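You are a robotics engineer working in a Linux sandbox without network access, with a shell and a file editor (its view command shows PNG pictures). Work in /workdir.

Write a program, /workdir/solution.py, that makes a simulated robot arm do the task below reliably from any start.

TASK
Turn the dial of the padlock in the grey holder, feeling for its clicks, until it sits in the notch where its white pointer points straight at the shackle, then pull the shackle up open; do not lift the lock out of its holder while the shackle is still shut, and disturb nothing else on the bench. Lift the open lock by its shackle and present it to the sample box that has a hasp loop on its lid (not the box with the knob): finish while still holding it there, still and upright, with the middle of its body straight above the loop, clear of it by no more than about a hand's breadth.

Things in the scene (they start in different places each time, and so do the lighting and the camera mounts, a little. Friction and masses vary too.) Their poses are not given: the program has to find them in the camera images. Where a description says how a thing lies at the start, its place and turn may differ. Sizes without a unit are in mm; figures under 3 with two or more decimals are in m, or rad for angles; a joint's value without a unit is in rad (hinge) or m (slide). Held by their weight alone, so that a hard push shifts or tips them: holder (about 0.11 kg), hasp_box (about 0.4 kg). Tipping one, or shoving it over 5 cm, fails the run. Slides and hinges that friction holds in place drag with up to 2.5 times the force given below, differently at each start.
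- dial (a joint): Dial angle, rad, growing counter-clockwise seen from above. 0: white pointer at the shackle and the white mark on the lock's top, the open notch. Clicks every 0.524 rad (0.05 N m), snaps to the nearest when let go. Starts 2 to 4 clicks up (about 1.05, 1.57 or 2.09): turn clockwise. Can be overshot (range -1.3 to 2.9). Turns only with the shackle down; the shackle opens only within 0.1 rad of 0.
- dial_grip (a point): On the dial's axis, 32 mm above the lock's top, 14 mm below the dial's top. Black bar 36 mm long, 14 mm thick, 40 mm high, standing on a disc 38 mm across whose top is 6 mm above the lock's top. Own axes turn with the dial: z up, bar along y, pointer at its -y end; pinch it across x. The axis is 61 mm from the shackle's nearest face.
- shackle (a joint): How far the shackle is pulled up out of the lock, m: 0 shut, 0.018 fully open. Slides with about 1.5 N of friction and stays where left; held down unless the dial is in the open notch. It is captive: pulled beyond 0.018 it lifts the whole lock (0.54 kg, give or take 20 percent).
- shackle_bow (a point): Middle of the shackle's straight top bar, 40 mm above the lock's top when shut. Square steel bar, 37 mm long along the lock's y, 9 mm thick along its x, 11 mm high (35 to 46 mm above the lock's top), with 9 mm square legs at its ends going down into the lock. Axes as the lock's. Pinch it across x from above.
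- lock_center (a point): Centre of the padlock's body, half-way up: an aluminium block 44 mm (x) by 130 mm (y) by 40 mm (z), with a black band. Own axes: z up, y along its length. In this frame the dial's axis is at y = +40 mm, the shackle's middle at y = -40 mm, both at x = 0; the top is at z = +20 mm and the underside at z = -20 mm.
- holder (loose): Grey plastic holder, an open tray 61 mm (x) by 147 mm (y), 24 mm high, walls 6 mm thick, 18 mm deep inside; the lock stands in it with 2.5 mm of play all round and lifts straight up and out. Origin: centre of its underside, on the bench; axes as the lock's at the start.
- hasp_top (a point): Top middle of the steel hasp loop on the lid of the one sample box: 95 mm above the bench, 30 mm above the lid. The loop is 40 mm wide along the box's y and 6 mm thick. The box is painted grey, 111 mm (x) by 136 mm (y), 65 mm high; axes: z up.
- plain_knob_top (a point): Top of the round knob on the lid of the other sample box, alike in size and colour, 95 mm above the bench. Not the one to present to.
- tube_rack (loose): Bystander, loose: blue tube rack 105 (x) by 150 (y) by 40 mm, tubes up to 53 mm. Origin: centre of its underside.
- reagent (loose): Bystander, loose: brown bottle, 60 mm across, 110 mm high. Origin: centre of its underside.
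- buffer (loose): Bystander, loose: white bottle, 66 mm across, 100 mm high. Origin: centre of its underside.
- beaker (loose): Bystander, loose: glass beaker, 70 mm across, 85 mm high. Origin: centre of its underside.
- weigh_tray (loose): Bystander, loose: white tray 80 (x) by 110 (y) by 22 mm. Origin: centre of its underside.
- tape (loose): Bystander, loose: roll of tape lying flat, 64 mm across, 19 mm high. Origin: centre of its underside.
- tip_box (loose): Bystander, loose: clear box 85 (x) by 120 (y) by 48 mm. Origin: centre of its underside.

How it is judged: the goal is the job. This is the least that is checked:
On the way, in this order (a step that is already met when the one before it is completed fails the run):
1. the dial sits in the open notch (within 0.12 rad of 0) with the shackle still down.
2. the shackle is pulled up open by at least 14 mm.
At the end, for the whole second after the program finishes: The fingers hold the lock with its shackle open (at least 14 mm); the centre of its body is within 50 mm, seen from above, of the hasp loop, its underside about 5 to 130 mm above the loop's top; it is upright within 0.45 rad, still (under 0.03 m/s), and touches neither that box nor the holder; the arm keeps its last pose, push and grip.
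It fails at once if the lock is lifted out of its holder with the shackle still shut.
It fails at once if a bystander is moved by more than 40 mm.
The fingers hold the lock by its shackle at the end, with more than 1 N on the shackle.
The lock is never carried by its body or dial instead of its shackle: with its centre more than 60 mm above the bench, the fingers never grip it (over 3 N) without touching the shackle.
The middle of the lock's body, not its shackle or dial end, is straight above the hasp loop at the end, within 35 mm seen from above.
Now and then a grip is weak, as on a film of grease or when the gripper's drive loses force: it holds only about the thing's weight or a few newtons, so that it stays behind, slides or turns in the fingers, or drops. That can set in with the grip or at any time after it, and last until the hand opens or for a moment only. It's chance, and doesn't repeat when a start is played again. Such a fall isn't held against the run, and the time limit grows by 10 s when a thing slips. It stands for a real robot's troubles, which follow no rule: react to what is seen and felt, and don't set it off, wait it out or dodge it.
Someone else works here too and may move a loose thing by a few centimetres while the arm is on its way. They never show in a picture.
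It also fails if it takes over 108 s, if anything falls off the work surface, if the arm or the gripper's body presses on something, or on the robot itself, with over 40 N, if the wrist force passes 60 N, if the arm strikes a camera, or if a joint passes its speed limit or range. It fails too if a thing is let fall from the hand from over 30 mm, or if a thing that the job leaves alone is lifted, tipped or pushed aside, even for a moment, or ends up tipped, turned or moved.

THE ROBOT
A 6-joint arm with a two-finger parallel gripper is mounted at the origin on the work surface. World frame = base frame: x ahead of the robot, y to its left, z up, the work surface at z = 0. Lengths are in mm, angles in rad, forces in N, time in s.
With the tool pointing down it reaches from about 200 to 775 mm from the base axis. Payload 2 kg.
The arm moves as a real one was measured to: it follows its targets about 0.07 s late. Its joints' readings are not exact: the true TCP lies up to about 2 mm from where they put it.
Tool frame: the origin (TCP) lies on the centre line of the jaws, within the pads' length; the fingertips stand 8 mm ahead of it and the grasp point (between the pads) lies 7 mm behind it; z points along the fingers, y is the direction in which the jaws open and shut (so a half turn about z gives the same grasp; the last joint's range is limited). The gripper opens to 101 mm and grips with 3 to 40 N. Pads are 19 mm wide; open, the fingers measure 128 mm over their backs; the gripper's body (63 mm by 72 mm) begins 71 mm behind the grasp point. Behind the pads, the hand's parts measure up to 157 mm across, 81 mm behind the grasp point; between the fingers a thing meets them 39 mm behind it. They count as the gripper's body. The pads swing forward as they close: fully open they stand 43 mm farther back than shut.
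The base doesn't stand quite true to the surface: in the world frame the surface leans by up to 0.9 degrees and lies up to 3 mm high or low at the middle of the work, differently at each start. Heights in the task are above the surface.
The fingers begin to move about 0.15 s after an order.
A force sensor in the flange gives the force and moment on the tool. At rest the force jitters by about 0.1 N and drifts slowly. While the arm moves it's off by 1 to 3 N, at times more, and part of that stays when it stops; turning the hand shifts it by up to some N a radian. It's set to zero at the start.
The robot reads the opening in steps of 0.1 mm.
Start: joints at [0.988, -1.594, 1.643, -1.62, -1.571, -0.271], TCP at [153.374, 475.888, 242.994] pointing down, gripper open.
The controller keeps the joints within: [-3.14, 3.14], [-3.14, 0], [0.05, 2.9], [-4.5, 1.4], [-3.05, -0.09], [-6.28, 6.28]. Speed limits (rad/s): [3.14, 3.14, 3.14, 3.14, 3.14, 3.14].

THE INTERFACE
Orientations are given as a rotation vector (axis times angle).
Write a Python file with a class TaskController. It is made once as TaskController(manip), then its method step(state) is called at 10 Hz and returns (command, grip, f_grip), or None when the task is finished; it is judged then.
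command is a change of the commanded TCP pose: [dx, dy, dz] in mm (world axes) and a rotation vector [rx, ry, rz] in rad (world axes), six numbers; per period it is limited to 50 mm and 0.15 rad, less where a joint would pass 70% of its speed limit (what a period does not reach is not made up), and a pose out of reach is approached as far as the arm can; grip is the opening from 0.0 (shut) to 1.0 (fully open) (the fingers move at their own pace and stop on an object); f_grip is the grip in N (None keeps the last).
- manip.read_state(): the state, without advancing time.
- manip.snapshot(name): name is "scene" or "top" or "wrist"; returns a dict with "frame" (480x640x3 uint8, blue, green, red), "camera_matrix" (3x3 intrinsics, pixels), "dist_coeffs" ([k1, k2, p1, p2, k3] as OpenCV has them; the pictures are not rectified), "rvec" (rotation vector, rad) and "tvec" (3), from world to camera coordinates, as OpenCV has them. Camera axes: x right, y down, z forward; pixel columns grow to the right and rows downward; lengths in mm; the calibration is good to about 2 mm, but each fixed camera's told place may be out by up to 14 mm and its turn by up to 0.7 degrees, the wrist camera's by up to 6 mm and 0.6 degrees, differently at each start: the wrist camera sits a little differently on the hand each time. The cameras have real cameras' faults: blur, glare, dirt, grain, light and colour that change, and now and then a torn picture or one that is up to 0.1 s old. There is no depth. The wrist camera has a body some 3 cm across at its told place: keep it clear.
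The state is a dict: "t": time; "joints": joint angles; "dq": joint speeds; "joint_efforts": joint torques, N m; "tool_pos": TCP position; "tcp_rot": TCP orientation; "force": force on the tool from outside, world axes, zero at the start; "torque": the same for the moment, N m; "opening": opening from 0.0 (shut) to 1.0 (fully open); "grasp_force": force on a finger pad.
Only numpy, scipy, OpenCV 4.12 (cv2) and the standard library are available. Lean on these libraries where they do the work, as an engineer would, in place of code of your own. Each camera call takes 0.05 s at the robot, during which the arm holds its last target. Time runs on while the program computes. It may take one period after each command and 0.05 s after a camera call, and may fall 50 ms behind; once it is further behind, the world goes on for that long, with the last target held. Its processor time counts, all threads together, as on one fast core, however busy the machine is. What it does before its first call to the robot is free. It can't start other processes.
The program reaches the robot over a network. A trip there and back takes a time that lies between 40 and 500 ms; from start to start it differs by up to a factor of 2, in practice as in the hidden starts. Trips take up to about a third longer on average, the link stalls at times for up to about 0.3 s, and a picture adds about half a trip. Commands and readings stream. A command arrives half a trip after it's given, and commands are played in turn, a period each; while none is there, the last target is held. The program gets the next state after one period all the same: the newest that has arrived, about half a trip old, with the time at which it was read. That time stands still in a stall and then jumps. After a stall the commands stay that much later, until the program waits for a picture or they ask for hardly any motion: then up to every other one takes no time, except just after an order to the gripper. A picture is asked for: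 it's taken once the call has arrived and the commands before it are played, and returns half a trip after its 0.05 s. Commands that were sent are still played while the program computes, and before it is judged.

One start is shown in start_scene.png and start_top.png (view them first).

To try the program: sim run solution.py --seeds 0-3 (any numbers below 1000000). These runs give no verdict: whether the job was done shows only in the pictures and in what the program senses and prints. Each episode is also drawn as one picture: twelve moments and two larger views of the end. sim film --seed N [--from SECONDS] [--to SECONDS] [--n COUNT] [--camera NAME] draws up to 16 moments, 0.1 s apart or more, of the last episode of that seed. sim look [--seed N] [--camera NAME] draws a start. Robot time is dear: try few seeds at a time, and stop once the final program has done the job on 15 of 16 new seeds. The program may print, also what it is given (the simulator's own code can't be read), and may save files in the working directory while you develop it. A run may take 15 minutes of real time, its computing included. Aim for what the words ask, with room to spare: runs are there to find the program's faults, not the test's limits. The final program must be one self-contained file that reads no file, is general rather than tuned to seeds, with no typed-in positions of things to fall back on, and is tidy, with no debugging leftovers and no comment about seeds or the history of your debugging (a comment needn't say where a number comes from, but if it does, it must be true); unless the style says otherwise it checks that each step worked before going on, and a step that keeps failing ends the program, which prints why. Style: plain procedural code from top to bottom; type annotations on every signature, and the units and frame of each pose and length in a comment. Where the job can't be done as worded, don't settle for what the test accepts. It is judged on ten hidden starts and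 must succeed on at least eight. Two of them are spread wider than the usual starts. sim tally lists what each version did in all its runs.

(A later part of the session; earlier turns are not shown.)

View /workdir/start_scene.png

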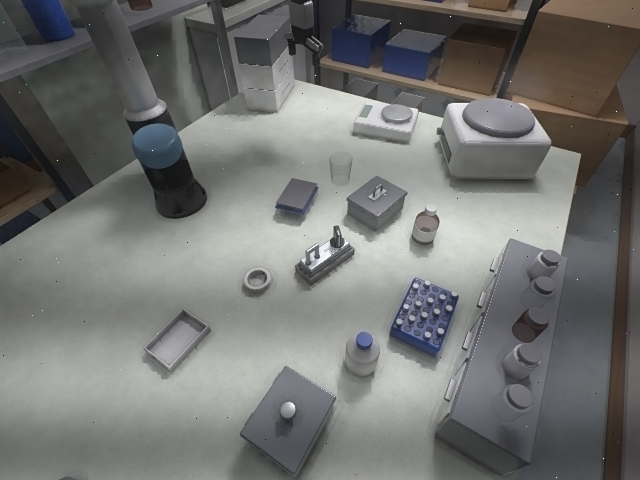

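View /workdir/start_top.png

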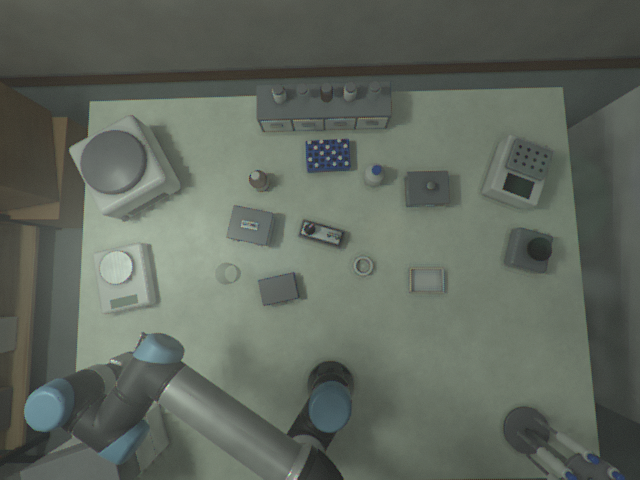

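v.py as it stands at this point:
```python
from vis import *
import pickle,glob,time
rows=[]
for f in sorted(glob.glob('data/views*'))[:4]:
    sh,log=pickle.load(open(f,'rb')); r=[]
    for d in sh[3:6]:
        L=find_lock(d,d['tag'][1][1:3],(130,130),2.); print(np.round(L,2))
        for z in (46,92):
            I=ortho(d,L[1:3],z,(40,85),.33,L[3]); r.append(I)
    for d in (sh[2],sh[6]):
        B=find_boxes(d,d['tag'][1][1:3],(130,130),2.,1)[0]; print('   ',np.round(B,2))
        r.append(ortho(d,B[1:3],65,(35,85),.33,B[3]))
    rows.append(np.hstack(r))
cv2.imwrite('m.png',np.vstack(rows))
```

```bash
cd /workdir; cat > p1.py <<'E'
"""Open the dial padlock and present it above the hasp loop of the sample box.

Units: mm, rad, N, N m, s.  Frames:
  world  the robot's base: x ahead, y left, z up, the bench at z = 0.
  tool   at the TCP: z along the fingers, y across the jaws, x towards the wrist camera.
  lock   at the middle of the lock's top face: z up, y from the shackle to the dial.
  box    at the middle of a sample box's lid: z up, y along its length.
A pose is a 4x4 matrix (translation in mm); a_from_b maps frame b into frame a.
A heading is the world angle of the tool's x axis while the tool points down.
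"""
from dataclasses import dataclass, field
from typing import Any, Callable, Generator, Optional, Sequence

import cv2
import numpy as np
from scipy.ndimage import map_coordinates
from scipy.optimize import least_squares
from scipy.spatial.transform import Rotation

cv2.setNumThreads(1)

Array = np.ndarray
Order = tuple[Array, float, Optional[float]]  # TCP step (mm, rad, world), opening (0..1), grip (N)
Steps = Generator[Order, None, Any]           # yields one order per control period

# The things, mm.
LOCK_HEIGHT = 40.0
LOCK_TOP_IN_HOLDER = 46.0    # world z
DIAL_Y = 40.0                # lock frame
DIAL_TOP = 46.0              # lock frame
SHACKLE_Y = -40.0            # lock frame
SHACKLE_TOP = 46.0           # lock frame, when shut
SHACKLE_TRAVEL = 18.0
LID_Z = 65.0                 # world z
LOOP_ABOVE_LID = 30.0
CLICK = np.pi / 6            # rad between the dial's notches


# ---------------------------------------------------------------- geometry

def make_pose(position: Sequence[float], yaw: float = 0.0, pitch: float = 0.0, roll: float = 0.0) -> Array:
    """Pose at position (mm), turned by yaw about z, then about its own y and its own x (rad)."""
    pose = np.eye(4)
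    pose[:3, :3] = Rotation.from_euler("ZYX", [yaw, pitch, roll]).as_matrix()
    pose[:3, 3] = position
    return pose


def apply(pose: Array, points: Sequence[Any]) -> Array:
    """Map points (mm) through a pose."""
    return np.asarray(points, float) @ pose[:3, :3].T + pose[:3, 3]


def yaw_of(pose: Array) -> float:
    """World angle (rad) of a pose's x axis."""
    return float(np.arctan2(pose[1, 0], pose[0, 0]))


def tilt_of(pose: Array) -> float:
    """Angle (rad) between a pose's z axis and the vertical."""
    return float(np.arccos(np.clip(pose[2, 2], -1.0, 1.0)))


def wrap(angle: float) -> float:
    """The same angle within -pi..pi."""
    return (angle + np.pi) % (2 * np.pi) - np.pi


# ---------------------------------------------------------------- edge models
# A model has one row per edge point: position (mm, the thing's frame), unit normal pointing
# out of the shape, and polarity: 1 if the outside is brighter, -1 if darker, 0 if either.

def rectangle(centre: Sequence[float], half_x: float, half_y: float, polarity: float, step: float) -> Array:
    """Edge points of a level rectangle, about step mm apart."""
    rows = []
    for side in (-1.0, 1.0):
        rows += [[side * half_x, y, 0, side, 0, 0, polarity] for y in spread(half_y, step)]
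        rows += [[x, side * half_y, 0, 0, side, 0, polarity] for x in spread(half_x, step)]
    return np.array(rows) + np.r_[centre, 0, 0, 0, 0]


def spread(half: float, step: float) -> Array:
    """Evenly spaced places (mm) along a side, short of its corners."""
    count = max(1, round(2 * half / step))
    return (np.arange(count) + 0.5) * 2 * half / count - half


def circle(centre: Sequence[float], radius: float, polarity: float, step: float) -> Array:
    """Edge points of a level circle, about step mm apart."""
    angle = spread(np.pi * radius, step) / radius
    normal = np.c_[np.cos(angle), np.sin(angle), 0 * angle]
    return np.c_[centre + radius * normal, normal, np.full(len(angle), polarity)]


def moved(model: Array, pose: Array) -> Array:
    """A model mapped through a pose."""
    return np.c_[apply(pose, model[:, :3]), model[:, 3:6] @ pose[:3, :3].T, model[:, 6]]


LOCK_BODY = np.vstack([
    rectangle((0, 0, -0.5), 21.5, 64.5, -0.6, 4.0),     # top face
    circle((0, DIAL_Y, 3), 19.0, 1.0, 2.0),             # dial's disc
    circle((0, SHACKLE_Y + 14, 0), 7.0, 1.0, 2.0),      # collars round the shackle's legs
    circle((0, SHACKLE_Y - 14, 0), 7.0, 1.0, 2.0),
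    rectangle((0, 6, 0), 2.5, 8.0, -1.0, 4.0)])         # white mark
DIAL_BAR = np.vstack([                                  # dial frame: on its axis, at the lock's top
    rectangle((0, 0, DIAL_TOP - 0.5), 7.0, 18.0, 0.8, 3.0),
    rectangle((0, -9.5, DIAL_TOP), 1.8, 8.0, -1.0, 1.2)])  # white pointer
SHACKLE_BAR = rectangle((0, SHACKLE_Y, SHACKLE_TOP - 3), 4.5, 18.0, 0.0, 2.0)
LOCK_FROM_AFAR = np.vstack([
    rectangle((0, 0, 0), 21.0, 64.0, -1.0, 3.0),
    rectangle((0, 0, -22), 31.5, 74.5, 1.0, 4.0),       # holder
    circle((0, DIAL_Y, 3), 18.0, 1.0, 2.0)])
LID = rectangle((0, 0, 0), 55.0, 67.5, 0.5, 3.0)
HASP = np.vstack([rectangle((0, 0, 1), 12.0, 28.0, 0.0, 2.0),
                  rectangle((0, 0, LOOP_ABOVE_LID - 3), 3.0, 15.0, 0.0, 3.0)])
KNOB = circle((0, 0, LOOP_ABOVE_LID - 6), 13.0, 0.0, 2.0)


def behind_block(points: Array, eye: Array, low: Sequence[float], high: Sequence[float]) -> Array:
    """Which points (mm) a block with corners low and high hides from the eye, all in one frame."""
    ray = points - eye
    ray[np.abs(ray) < 1e-9] = 1e-9
    first, second = (low - eye) / ray, (high - eye) / ray
    enter, leave = np.minimum(first, second).max(axis=1), np.maximum(first, second).min(axis=1)
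    return (enter < leave) & (enter < 1.0)


def lock_model(eye: Array, dial: float) -> Array:
    """The lock's edges that show from eye (mm, lock frame) with the dial at the given angle."""
    lock_from_dial = make_pose((0, DIAL_Y, 0), dial)
    dial_from_lock = np.linalg.inv(lock_from_dial)
    points = LOCK_BODY[:, :3]
    hidden = behind_block(apply(dial_from_lock, points), apply(dial_from_lock, eye),
                          (-8, -19, 6), (8, 19, DIAL_TOP))
    hidden |= behind_block(points, eye, (-5.5, SHACKLE_Y - 19, 2), (5.5, SHACKLE_Y + 19, SHACKLE_TOP + 9))
    return np.vstack([LOCK_BODY[~hidden], moved(DIAL_BAR, lock_from_dial)])


# ---------------------------------------------------------------- pictures

@dataclass
class Picture:
    """A camera frame prepared for edge matching."""
    shade: Array               # log brightness, so that edges do not depend on the light's level
    slope: Array               # its gradient along columns and rows, per pixel
    matrix: Array              # intrinsics, pixels
    distortion: Array
    camera_from_world: Array   # pose
    usable: Array              # 1 where the pixel shows the bench and not the hand


def make_picture(shot: dict) -> Picture:
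    """Prepare what manip.snapshot returned."""
    grey = cv2.cvtColor(shot["frame"], cv2.COLOR_BGR2GRAY)
    median = cv2.medianBlur(grey, 3)
    grey = np.where(cv2.absdiff(grey, median) > 40, median, grey)  # hot and dead pixels
    shade = cv2.GaussianBlur(np.log(grey.astype(np.float32) + 15.0), (0, 0), 0.7)
    slope = np.stack([cv2.Sobel(shade, -1, 1, 0), cv2.Sobel(shade, -1, 0, 1)]) / 8
    pose = np.eye(4)
    pose[:3, :3] = Rotation.from_rotvec(np.ravel(shot["rvec"])).as_matrix()
    pose[:3, 3] = np.ravel(shot["tvec"])
    return Picture(shade, slope, np.array(shot["camera_matrix"], float),
                   np.ravel(shot["dist_coeffs"]).astype(float), pose, np.ones_like(shade))


def eye_of(picture: Picture) -> Array:
    """The camera's place (mm, world)."""
    return np.linalg.inv(picture.camera_from_world)[:3, 3]


def project(picture: Picture, points: Array) -> Array:
    """Pixels (column, row) of world points (mm)."""
    seen = apply(picture.camera_from_world, points)
    return cv2.projectPoints(seen, np.zeros(3), np.zeros(3), picture.matrix, picture.distortion)[0][:, 0]


def rectify(picture: Picture, image: Array, corner: Array, cell: float, size: Sequence[int]) -> Array:
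    """An image redrawn on the level plane through corner (mm, world): columns along x, rows along y."""
    to_camera = picture.camera_from_world
    camera_from_grid = np.c_[cell * to_camera[:3, :2], apply(to_camera, corner)]
    columns, rows = cv2.initUndistortRectifyMap(picture.matrix, picture.distortion, np.linalg.inv(camera_from_grid),
                                                np.eye(3), tuple(size), cv2.CV_32FC1)
    return cv2.remap(image, columns, rows, cv2.INTER_LINEAR)


def search(picture: Picture, model: Array, centre: Array, reach: Sequence[float], cell: float,
           yaws: Array, count: int, apart: float) -> list[Array]:
    """The best upright world poses of a model within reach (mm along x and y) of centre (mm, world).

    Edge directions are correlated on a level grid of cell mm; the results lie apart mm apart.
    """
    margin = int(np.hypot(model[:, 0], model[:, 1]).max() / cell) + 4
    half = np.ceil(np.array(reach) / cell).astype(int)
    corner = centre - np.r_[(half + margin) * cell, 0]
    size = [int(n) for n in 2 * (half + margin) + 1]
    shade = cv2.GaussianBlur(rectify(picture, picture.shade, corner, cell, size), (0, 0), 0.7)
    usable = cv2.erode(rectify(picture, picture.usable, corner, cell, size), np.ones((5, 5))) > 0.99
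    slope = (cv2.Sobel(shade, -1, 1, 0) + 1j * cv2.Sobel(shade, -1, 0, 1)) / 8 * usable
    slope /= np.sqrt(np.abs(slope) ** 2 + 0.025 ** 2)
    directions = np.dstack([slope.real, slope.imag, (slope ** 2).real, (slope ** 2).imag]).astype(np.float32)

    eye = eye_of(picture) - centre
    scores = []
    for yaw in yaws:
        edges = moved(model, make_pose((0, 0, 0), yaw))
        flat = eye[:2] + (edges[:, :2] - eye[:2]) * (eye[2] / (eye[2] - edges[:, 2:3]))
        column, row = np.clip(np.round(flat / cell).astype(int) + margin, 0, 2 * margin).T
        normal = edges[:, 3] + 1j * edges[:, 4]
        signed, unsigned = normal * edges[:, 6], normal ** 2 * (1 - np.abs(edges[:, 6]))
        template = np.zeros((2 * margin + 1, 2 * margin + 1, 4), np.float32)
        np.add.at(template, (row, column), np.c_[signed.real, signed.imag, unsigned.real, unsigned.imag])
        scores.append(cv2.matchTemplate(directions, template, cv2.TM_CCORR))
    best, best_yaw = np.max(scores, axis=0), yaws[np.argmax(scores, axis=0)]

    poses = []
    for _ in range(count):
        column, row = cv2.minMaxLoc(best)[3]
        poses.append(make_pose(centre + np.r_[(np.array([column, row]) - half) * cell, 0], best_yaw[row, column]))
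        cv2.circle(best, (column, row), int(apart / cell), -np.inf, -1)
    return poses


def edge_strength(picture: Picture, model: Array, offsets: Array) -> tuple[Array, Array, Array, Array]:
    """Look for a world model's edges at the given offsets (pixels) along their normals.

    Returns each point's pixel, its normal in the picture, whether it is in sight, and the
    strengths (up to 1; points by offsets).
    """
    pixel = project(picture, model[:, :3])
    along = project(picture, model[:, :3] + np.c_[-model[:, 4], model[:, 3], 0 * model[:, 5]]) - pixel
    normal = np.c_[-along[:, 1], along[:, 0]] / np.linalg.norm(along, axis=1, keepdims=True)
    outward = project(picture, model[:, :3] + model[:, 3:6]) - pixel
    normal *= np.sign(np.sum(normal * outward, axis=1, keepdims=True))
    where = (pixel[:, None] + offsets[:, None] * normal[:, None]).transpose(2, 0, 1)[::-1]
    slope_x, slope_y = (map_coordinates(plane, where, order=1) for plane in picture.slope)
    across = slope_x * normal[:, :1] + slope_y * normal[:, 1:]
    askew = np.abs(slope_y * normal[:, :1] - slope_x * normal[:, 1:])
    polarity = model[:, 6:]
    wanted = polarity * across + (1 - np.abs(polarity)) * np.abs(across)
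    strength = np.maximum(np.maximum(wanted, (1 - np.abs(polarity)) * np.abs(across)) - askew, 0)
    in_sight = map_coordinates(picture.usable, pixel.T[::-1], order=0) > 0.5
    return pixel, normal, in_sight, strength / (strength + 0.02)


def support(picture: Picture, model: Array) -> float:
    """How well the picture bears out the part of a world model that is in sight (0..1)."""
    _, _, in_sight, strength = edge_strength(picture, model, np.array([-1.0, 0.0, 1.0]))
    return float(strength[in_sight].max(axis=1).sum() / max(in_sight.sum(), 0.5 * len(model)))


def refine(picture: Picture, build: Callable[[Array], Array], slack: Sequence[float],
           windows: Sequence[float] = (6, 4, 2.5, 2)) -> Array:
    """Parameters, starting from zero, that lay the world model build(parameters) on the picture's edges.

    slack is how far each may be expected to stray; windows are the search widths in pixels.
    """
    slack = np.array(slack, float)
    found = np.zeros(len(slack))
    for window in windows:
        offsets = np.arange(-window, window + 0.01, 0.25)
        pixel, normal, in_sight, strength = edge_strength(picture, build(found), offsets)
        contrast = strength / (1 - strength)
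        peak = np.argmax(contrast * np.exp(-0.5 * (offsets / window) ** 2), axis=1)
        weight = np.sqrt(strength[np.arange(len(peak)), peak]) * in_sight
        shifts = [project(picture, build(found + step)[:, :3]) - pixel for step in np.diag(1e-3 * slack)]
        jacobian = np.vstack([np.sum(np.array(shifts) * normal, axis=2).T * 1e3 * weight[:, None],
                              np.eye(len(slack))])
        target = np.r_[offsets[peak] * weight, -found / slack]
        found = found + slack * least_squares(lambda x: jacobian @ x - target, 0 * slack, lambda x: jacobian,
                                              loss="cauchy", f_scale=window / 4, max_nfev=12).x
    return found


# ---------------------------------------------------------------- the lock and the box in a picture

@dataclass
class Lock:
    """One sighting of the lock."""
    pose: Array      # world_from_lock
    dial: float      # rad, 0 at the open notch
    score: float     # support of the model, 0..1


def nudged(pose: Array, change: Array) -> Array:
    """A pose moved along its own axes by x, y, z (mm) and turned by yaw, pitch, roll (rad)."""
    return pose @ make_pose(change[:3], *change[3:6])


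def fit_lock(picture: Picture, pose: Array, dial: float, tilt_slack: float = 0.003) -> Lock:
    """Fit the lock and its dial to a picture, from a nearby world pose and dial angle."""
    model = lock_model(apply(np.linalg.inv(pose), eye_of(picture)), dial)
    body = model[:-len(DIAL_BAR)]

    def build(change: Array) -> Array:
        bar = moved(DIAL_BAR, make_pose((0, DIAL_Y, 0), dial + change[6]))
        return moved(np.vstack([body, bar]), nudged(pose, change))

    change = refine(picture, build, (10, 10, 10, 0.2, tilt_slack, tilt_slack, 0.2))
    return Lock(nudged(pose, change), wrap(dial + change[6]), support(picture, build(change)))


def read_dial(picture: Picture, pose: Array) -> float:
    """The dial angle (rad) at which its bar and pointer best match, for a lock at this world pose."""
    angles = np.arange(-1.4, 3.0, CLICK / 4)
    bars = np.vstack([moved(DIAL_BAR, pose @ make_pose((0, DIAL_Y, 0), angle)) for angle in angles])
    strength = edge_strength(picture, bars, np.arange(-2.0, 2.1))[3].max(axis=1)
    return float(angles[np.argmax(strength.reshape(len(angles), -1).mean(axis=1))])


def find_lock(picture: Picture, near: Array, reach: float, yaws: Array) -> Lock:
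    """Find an upright lock whose top's middle is within reach mm of near (mm, world)."""
    sightings = []
    for pose in search(picture, LOCK_BODY, near, (reach, reach), 2.0, yaws, 3, 8.0):
        body = refine(picture, lambda change: moved(LOCK_BODY, nudged(pose, change)), (10, 10, 10, 0.2), (6, 3))
        rough = nudged(pose, body)
        sightings.append(fit_lock(picture, rough, read_dial(picture, rough)))
        if sightings[-1].score > LOCK_SURE:
            break
    return max(sightings, key=lambda lock: lock.score)


def fit_box(picture: Picture, pose: Array) -> tuple[Array, float, float]:
    """Fit a lid from a nearby world pose: its pose, its support, and how much more hasp than knob it shows."""
    pose = nudged(pose, refine(picture, lambda change: moved(LID, nudged(pose, change)), (10, 10, 5, 0.2)))
    fitting = []
    for part in (HASP, KNOB):
        shift = refine(picture, lambda change: moved(part, nudged(pose, change)), (1, 1, 1), (3, 2))
        fitting.append(support(picture, moved(part, nudged(pose, shift))))
    return pose, support(picture, moved(LID, pose)), fitting[0] - fitting[1]
LOCK_SURE=.55
E
cat > t_top.py <<'E'
from p1 import *
import pickle,glob,time
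np.set_printoptions(precision=2,suppress=True,linewidth=200)
sh,log=pickle.load(open(glob.glob('data/probe*')[0],'rb'))
I=[]
def draw(f,p,m,c):
    for u in project(p,m[:,:3]): 
        u=u.round().astype(int)
        if 0<=u[0]<640 and 0<=u[1]<480: f[u[1],u[0]]=c
for s in range(40):
    d=dict(sh[0]); d['frame']=cv2.imread(f'tops/{s}.png'); p=make_picture(d)
    t=time.time();L=search(p,LOCK_FROM_AFAR,np.array([510,0,46.]),(270,540),3.,np.arange(0,2*np.pi,np.pi/24),3,80);t1=time.time()
    B=search(p,np.vstack([LID,HASP[:80]]),np.array([510,0,65.]),(270,540),3.,np.arange(0,np.pi,np.pi/30),4,100)
    print(s,np.array([support(p,moved(LOCK_FROM_AFAR,l)) for l in L]),np.array([[support(p,moved(m,b)) for m in (LID,HASP,KNOB)] for b in B]).ravel(),round(t1-t,2),round(time.time()-t1,2))
    f=d['frame'].copy()
    draw(f,p,moved(LOCK_FROM_AFAR,L[0]),(0,0,255))
    for b,c in zip(B,[(0,255,0),(0,255,255),(255,0,0)]): draw(f,p,moved(LID,b),c)
    I.append(f[110:310,170:490])
cv2.imwrite('m.png',np.vstack([np.hstack(I[i:i+5]) for i in range(0,40,5)]))
E
python3 t_top.py
cat > t_w.py <<'E'
from p1 import *
import pickle,glob,time
np.set_printoptions(precision=2,suppress=True,linewidth=200)
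def draw(d,p,m,c=(0,0,255)):
    u=project(p,m[:,:3]); c0=(u.mean(0)-[130,130]).astype(int)
    f=cv2.warpAffine(d['frame'],np.array([[1.5,0,-1.5*c0[0]],[0,1.5,-1.5*c0[1]]]),(390,390))
    for v in (u-c0)*1.5: cv2.circle(f,tuple(v.round().astype(int)),0,c)
    return f
if __name__=='__main__':
  rows=[]
  for f in sorted(glob.glob('data/views*')):
    sh,log=pickle.load(open(f,'rb')); r=[]; A=[];b=[]
    for d in sh[3:6]:
        p=make_picture(d); t=time.time()
        L=find_lock(p,np.r_[d['tag'][1][1:3],46],70,np.arange(0,2*np.pi,.07))
        print(L.pose[:3,3],np.array([yaw_of(L.pose),L.dial,L.score,time.time()-t]))
        r.append(draw(d,p,moved(lock_model(apply(np.linalg.inv(L.pose),eye_of(p)),L.dial),L.pose)))
        A.append(np.c_[np.eye(2),Rotation.from_rotvec(d['st']['tcp_rot']).as_matrix()[:2,:2]]); b.append(apply(L.pose,[0,20,0])[:2])
    A=np.vstack(A);b=np.ravel(b);x=np.linalg.lstsq(A,b)[0];print('  cal',x,A@x-b)
    for d in (sh[2],sh[6]):
        p=make_picture(d)
        B=search(p,LID,np.r_[d['tag'][1][1:3],65],(70,70),2.5,np.arange(0,np.pi,.07),1,10)[0]
        B,s,h=fit_box(p,B); print('    box',B[:3,3],round(s,2),round(h,2))
        r.append(draw(d,p,moved(np.vstack([LID,HASP if h>0 else KNOB]),B)))
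    rows.append(np.hstack(r))
  cv2.imwrite('m2.png',np.vstack(rows))
E
python3 t_w.py
```

View /workdir/m.png

View /workdir/m2.png

```text
0 [0.79 0.43 0.35] [0.66 0.67 0.44 0.44 0.57 0.42 0.51 0.14 0.1  0.48 0.34 0.55] 1.39 0.69
1 [0.76 0.45 0.32] [0.71 0.53 0.3  0.76 0.6  0.55 0.75 0.33 0.82 0.68 0.13 0.09] 1.19 0.75
2 [0.7  0.44 0.36] [0.71 0.65 0.51 0.57 0.45 0.43 0.48 0.65 0.33 0.55 0.32 0.3 ] 1.15 0.71
3 [0.77 0.42 0.3 ] [0.7  0.61 0.43 0.67 0.12 0.08 0.51 0.42 0.25 0.57 0.27 0.28] 1.07 0.71
4 [0.76 0.44 0.26] [0.8  0.62 0.57 0.6  0.54 0.27 0.53 0.15 0.1  0.43 0.38 0.28] 1.21 0.76
5 [0.74 0.42 0.35] [0.71 0.66 0.48 0.75 0.27 0.67 0.47 0.41 0.23 0.54 0.26 0.23] 1.17 0.74
6 [0.78 0.42 0.32] [0.74 0.57 0.49 0.71 0.69 0.46 0.65 0.2  0.18 0.63 0.44 0.64] 1.14 0.69
7 [0.81 0.39 0.33] [0.76 0.15 0.19 0.56 0.68 0.5  0.49 0.61 0.42 0.48 0.42 0.35] 1.27 0.83
8 [0.79 0.46 0.33] [0.68 0.59 0.46 0.66 0.58 0.7  0.65 0.08 0.08 0.56 0.24 0.19] 1.37 0.87
9 [0.7  0.41 0.38] [0.59 0.61 0.58 0.48 0.32 0.27 0.44 0.64 0.34 0.53 0.24 0.25] 1.33 0.84
10 [0.75 0.34 0.37] [0.66 0.11 0.13 0.68 0.59 0.53 0.56 0.29 0.12 0.51 0.55 0.26] 1.38 0.85
11 [0.71 0.41 0.32] [0.77 0.6  0.53 0.67 0.35 0.82 0.69 0.13 0.08 0.47 0.29 0.21] 1.44 0.89
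12 [0.8  0.4  0.36] [0.68 0.64 0.44 0.65 0.74 0.54 0.45 0.64 0.25 0.44 0.64 0.34] 1.4 0.83
13 [0.74 0.37 0.33] [0.74 0.61 0.48 0.63 0.51 0.42 0.65 0.59 0.72 0.63 0.17 0.16] 1.09 0.7
14 [0.76 0.38 0.31] [0.67 0.72 0.45 0.65 0.16 0.11 0.65 0.63 0.6  0.46 0.43 0.28] 1.13 0.79
15 [0.78 0.36 0.39] [0.68 0.77 0.53 0.69 0.09 0.09 0.69 0.59 0.47 0.64 0.45 0.74] 1.08 0.69
16 [0.77 0.39 0.39] [0.71 0.77 0.4  0.68 0.62 0.45 0.58 0.16 0.15 0.49 0.62 0.35] 1.08 0.67
17 [0.78 0.38 0.32] [0.7  0.66 0.48 0.51 0.63 0.45 0.48 0.28 0.22 0.47 0.65 0.33] 1.03 0.68
18 [0.76 0.41 0.36] [0.74 0.66 0.49 0.7  0.48 0.39 0.62 0.07 0.13 0.62 0.37 0.76] 1.04 0.66
19 [0.78 0.41 0.35] [0.62 0.47 0.25 0.69 0.66 0.43 0.56 0.08 0.1  0.55 0.41 0.11] 1.0 0.69
20 [0.8  0.33 0.37] [0.72 0.17 0.13 0.67 0.53 0.35 0.58 0.61 0.77 0.58 0.28 0.16] 1.02 0.65
21 [0.78 0.42 0.33] [0.73 0.09 0.08 0.71 0.47 0.51 0.62 0.63 0.49 0.56 0.29 0.24] 1.05 0.75
22 [0.8  0.42 0.33] [0.59 0.67 0.44 0.57 0.66 0.4  0.45 0.35 0.26 0.53 0.14 0.08] 1.1 0.66
23 [0.73 0.38 0.38] [0.69 0.65 0.39 0.7  0.1  0.07 0.48 0.63 0.25 0.6  0.56 0.42] 1.1 0.66
24 [0.75 0.42 0.35] [0.55 0.33 0.26 0.63 0.43 0.72 0.62 0.66 0.65 0.35 0.63 0.31] 1.08 0.7
25 [0.75 0.32 0.34] [0.58 0.62 0.31 0.66 0.67 0.55 0.64 0.65 0.64 0.61 0.13 0.11] 1.02 0.69
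26 [0.78 0.43 0.3 ] [0.78 0.68 0.45 0.71 0.32 0.75 0.65 0.14 0.11 0.52 0.4  0.25] 1.15 0.69
27 [0.68 0.37 0.31] [0.52 0.44 0.45 0.76 0.1  0.19 0.55 0.6  0.52 0.54 0.31 0.26] 1.03 0.67
28 [0.73 0.38 0.42] [0.65 0.73 0.44 0.65 0.66 0.63 0.6  0.09 0.08 0.48 0.4  0.33] 1.0 0.64
29 [0.77 0.41 0.42] [0.63 0.81 0.47 0.7  0.05 0.09 0.68 0.68 0.57 0.68 0.41 0.83] 1.06 0.67
30 [0.76 0.43 0.33] [0.75 0.8  0.52 0.71 0.64 0.48 0.6  0.5  0.64 0.54 0.1  0.08] 1.06 0.67
31 [0.76 0.43 0.35] [0.64 0.63 0.6  0.69 0.19 0.16 0.59 0.47 0.29 0.43 0.47 0.3 ] 1.11 0.69
32 [0.76 0.36 0.35] [0.72 0.59 0.43 0.62 0.61 0.4  0.44 0.64 0.32 0.52 0.26 0.24] 1.07 0.64
33 [0.82 0.38 0.38] [0.63 0.64 0.63 0.63 0.18 0.16 0.53 0.57 0.31 0.5  0.34 0.24] 1.2 0.85
34 [0.8  0.41 0.33] [0.75 0.62 0.68 0.67 0.71 0.54 0.65 0.47 0.58 0.6  0.1  0.1 ] 1.36 0.83
35 [0.77 0.45 0.3 ] [0.69 0.62 0.62 0.56 0.4  0.24 0.59 0.12 0.13 0.57 0.31 0.61] 1.4 0.86
36 [0.75 0.37 0.3 ] [0.69 0.66 0.46 0.58 0.63 0.43 0.56 0.55 0.39 0.5  0.57 0.3 ] 1.39 0.85
37 [0.76 0.39 0.37] [0.72 0.66 0.44 0.63 0.53 0.56 0.62 0.52 0.39 0.45 0.4  0.22] 1.37 0.86
38 [0.74 0.3  0.32] [0.56 0.51 0.27 0.5  0.43 0.24 0.65 0.17 0.12 0.54 0.5  0.44] 1.41 0.85
39 [0.56 0.42 0.32] [0.75 0.61 0.62 0.62 0.78 0.49 0.55 0.22 0.19 0.54 0.09 0.11] 1.37 0.86
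[461.53 130.41  39.73] [0.38 1.57 0.74 0.7 ]
[468.87 132.82  42.73] [0.36 1.6  0.74 0.51]
[466.18 141.02  49.77] [0.37 1.58 0.72 0.51]
  cal [456.52 154.23  -3.96  -4.38] [-0.1  -0.07  0.02  0.17  0.07 -0.1 ]
    box [418.41 379.36  64.92] 0.74 0.34
    box [ 453.75 -265.85   64.07] 0.75 -0.56
[575.49  78.09  40.4 ] [-0.46  2.09  0.76  0.5 ]
[576.19  77.19  42.17] [-0.47  2.09  0.78  0.51]
[577.34  78.59  45.43] [-0.46  2.09  0.76  0.51]
  cal [585.22  96.17  -0.65  -0.75] [-0.17 -0.01  0.16  0.17  0.01 -0.17]
    box [536.48 303.72  58.77] 0.7 0.29
    box [ 560.33 -311.     62.18] 0.37 0.06
[460.5  -49.62  39.12] [-0.9   2.1   0.76  0.72]
[469.28 -46.92  37.97] [-0.91  2.11  0.77  0.62]
[467.54 -38.27  41.33] [-0.9   2.11  0.76  0.55]
  cal [479.59 -31.4   -6.15   2.39] [ 0.01  0.13  0.12 -0.14 -0.13  0.01]
    box [482.14 157.8   58.55] 0.73 -0.61
    box [ 533.74 -391.03   60.38] 0.7 0.26
[571.32  84.24  42.11] [-0.46  2.09  0.72  0.62]
[571.15  89.07  44.91] [-0.46  2.09  0.77  0.8 ]
[566.88  88.29  53.15] [-0.45  2.08  0.72  0.81]
  cal [577.9  104.33  -0.61   3.15] [ 0.13  0.07 -0.06 -0.21 -0.07  0.13]
    box [598.93 259.    66.94] 0.67 -0.61
    box [ 510.25 -317.55   65.47] 0.68 0.4
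[641.44 -82.79  50.36] [-0.14  2.06  0.73  0.6 ]
[639.34 -85.29  46.67] [-0.15  2.07  0.78  0.54]
[641.11 -88.08  53.57] [-0.14  2.06  0.76  0.55]
  cal [644.37 -65.65   2.41  -0.18] [ 0.23 -0.24 -0.47  0.01  0.24  0.23]
    box [421.09 214.68  69.78] 0.66 -0.56
    box [ 577.82 -385.19   63.69] 0.63 0.16
```

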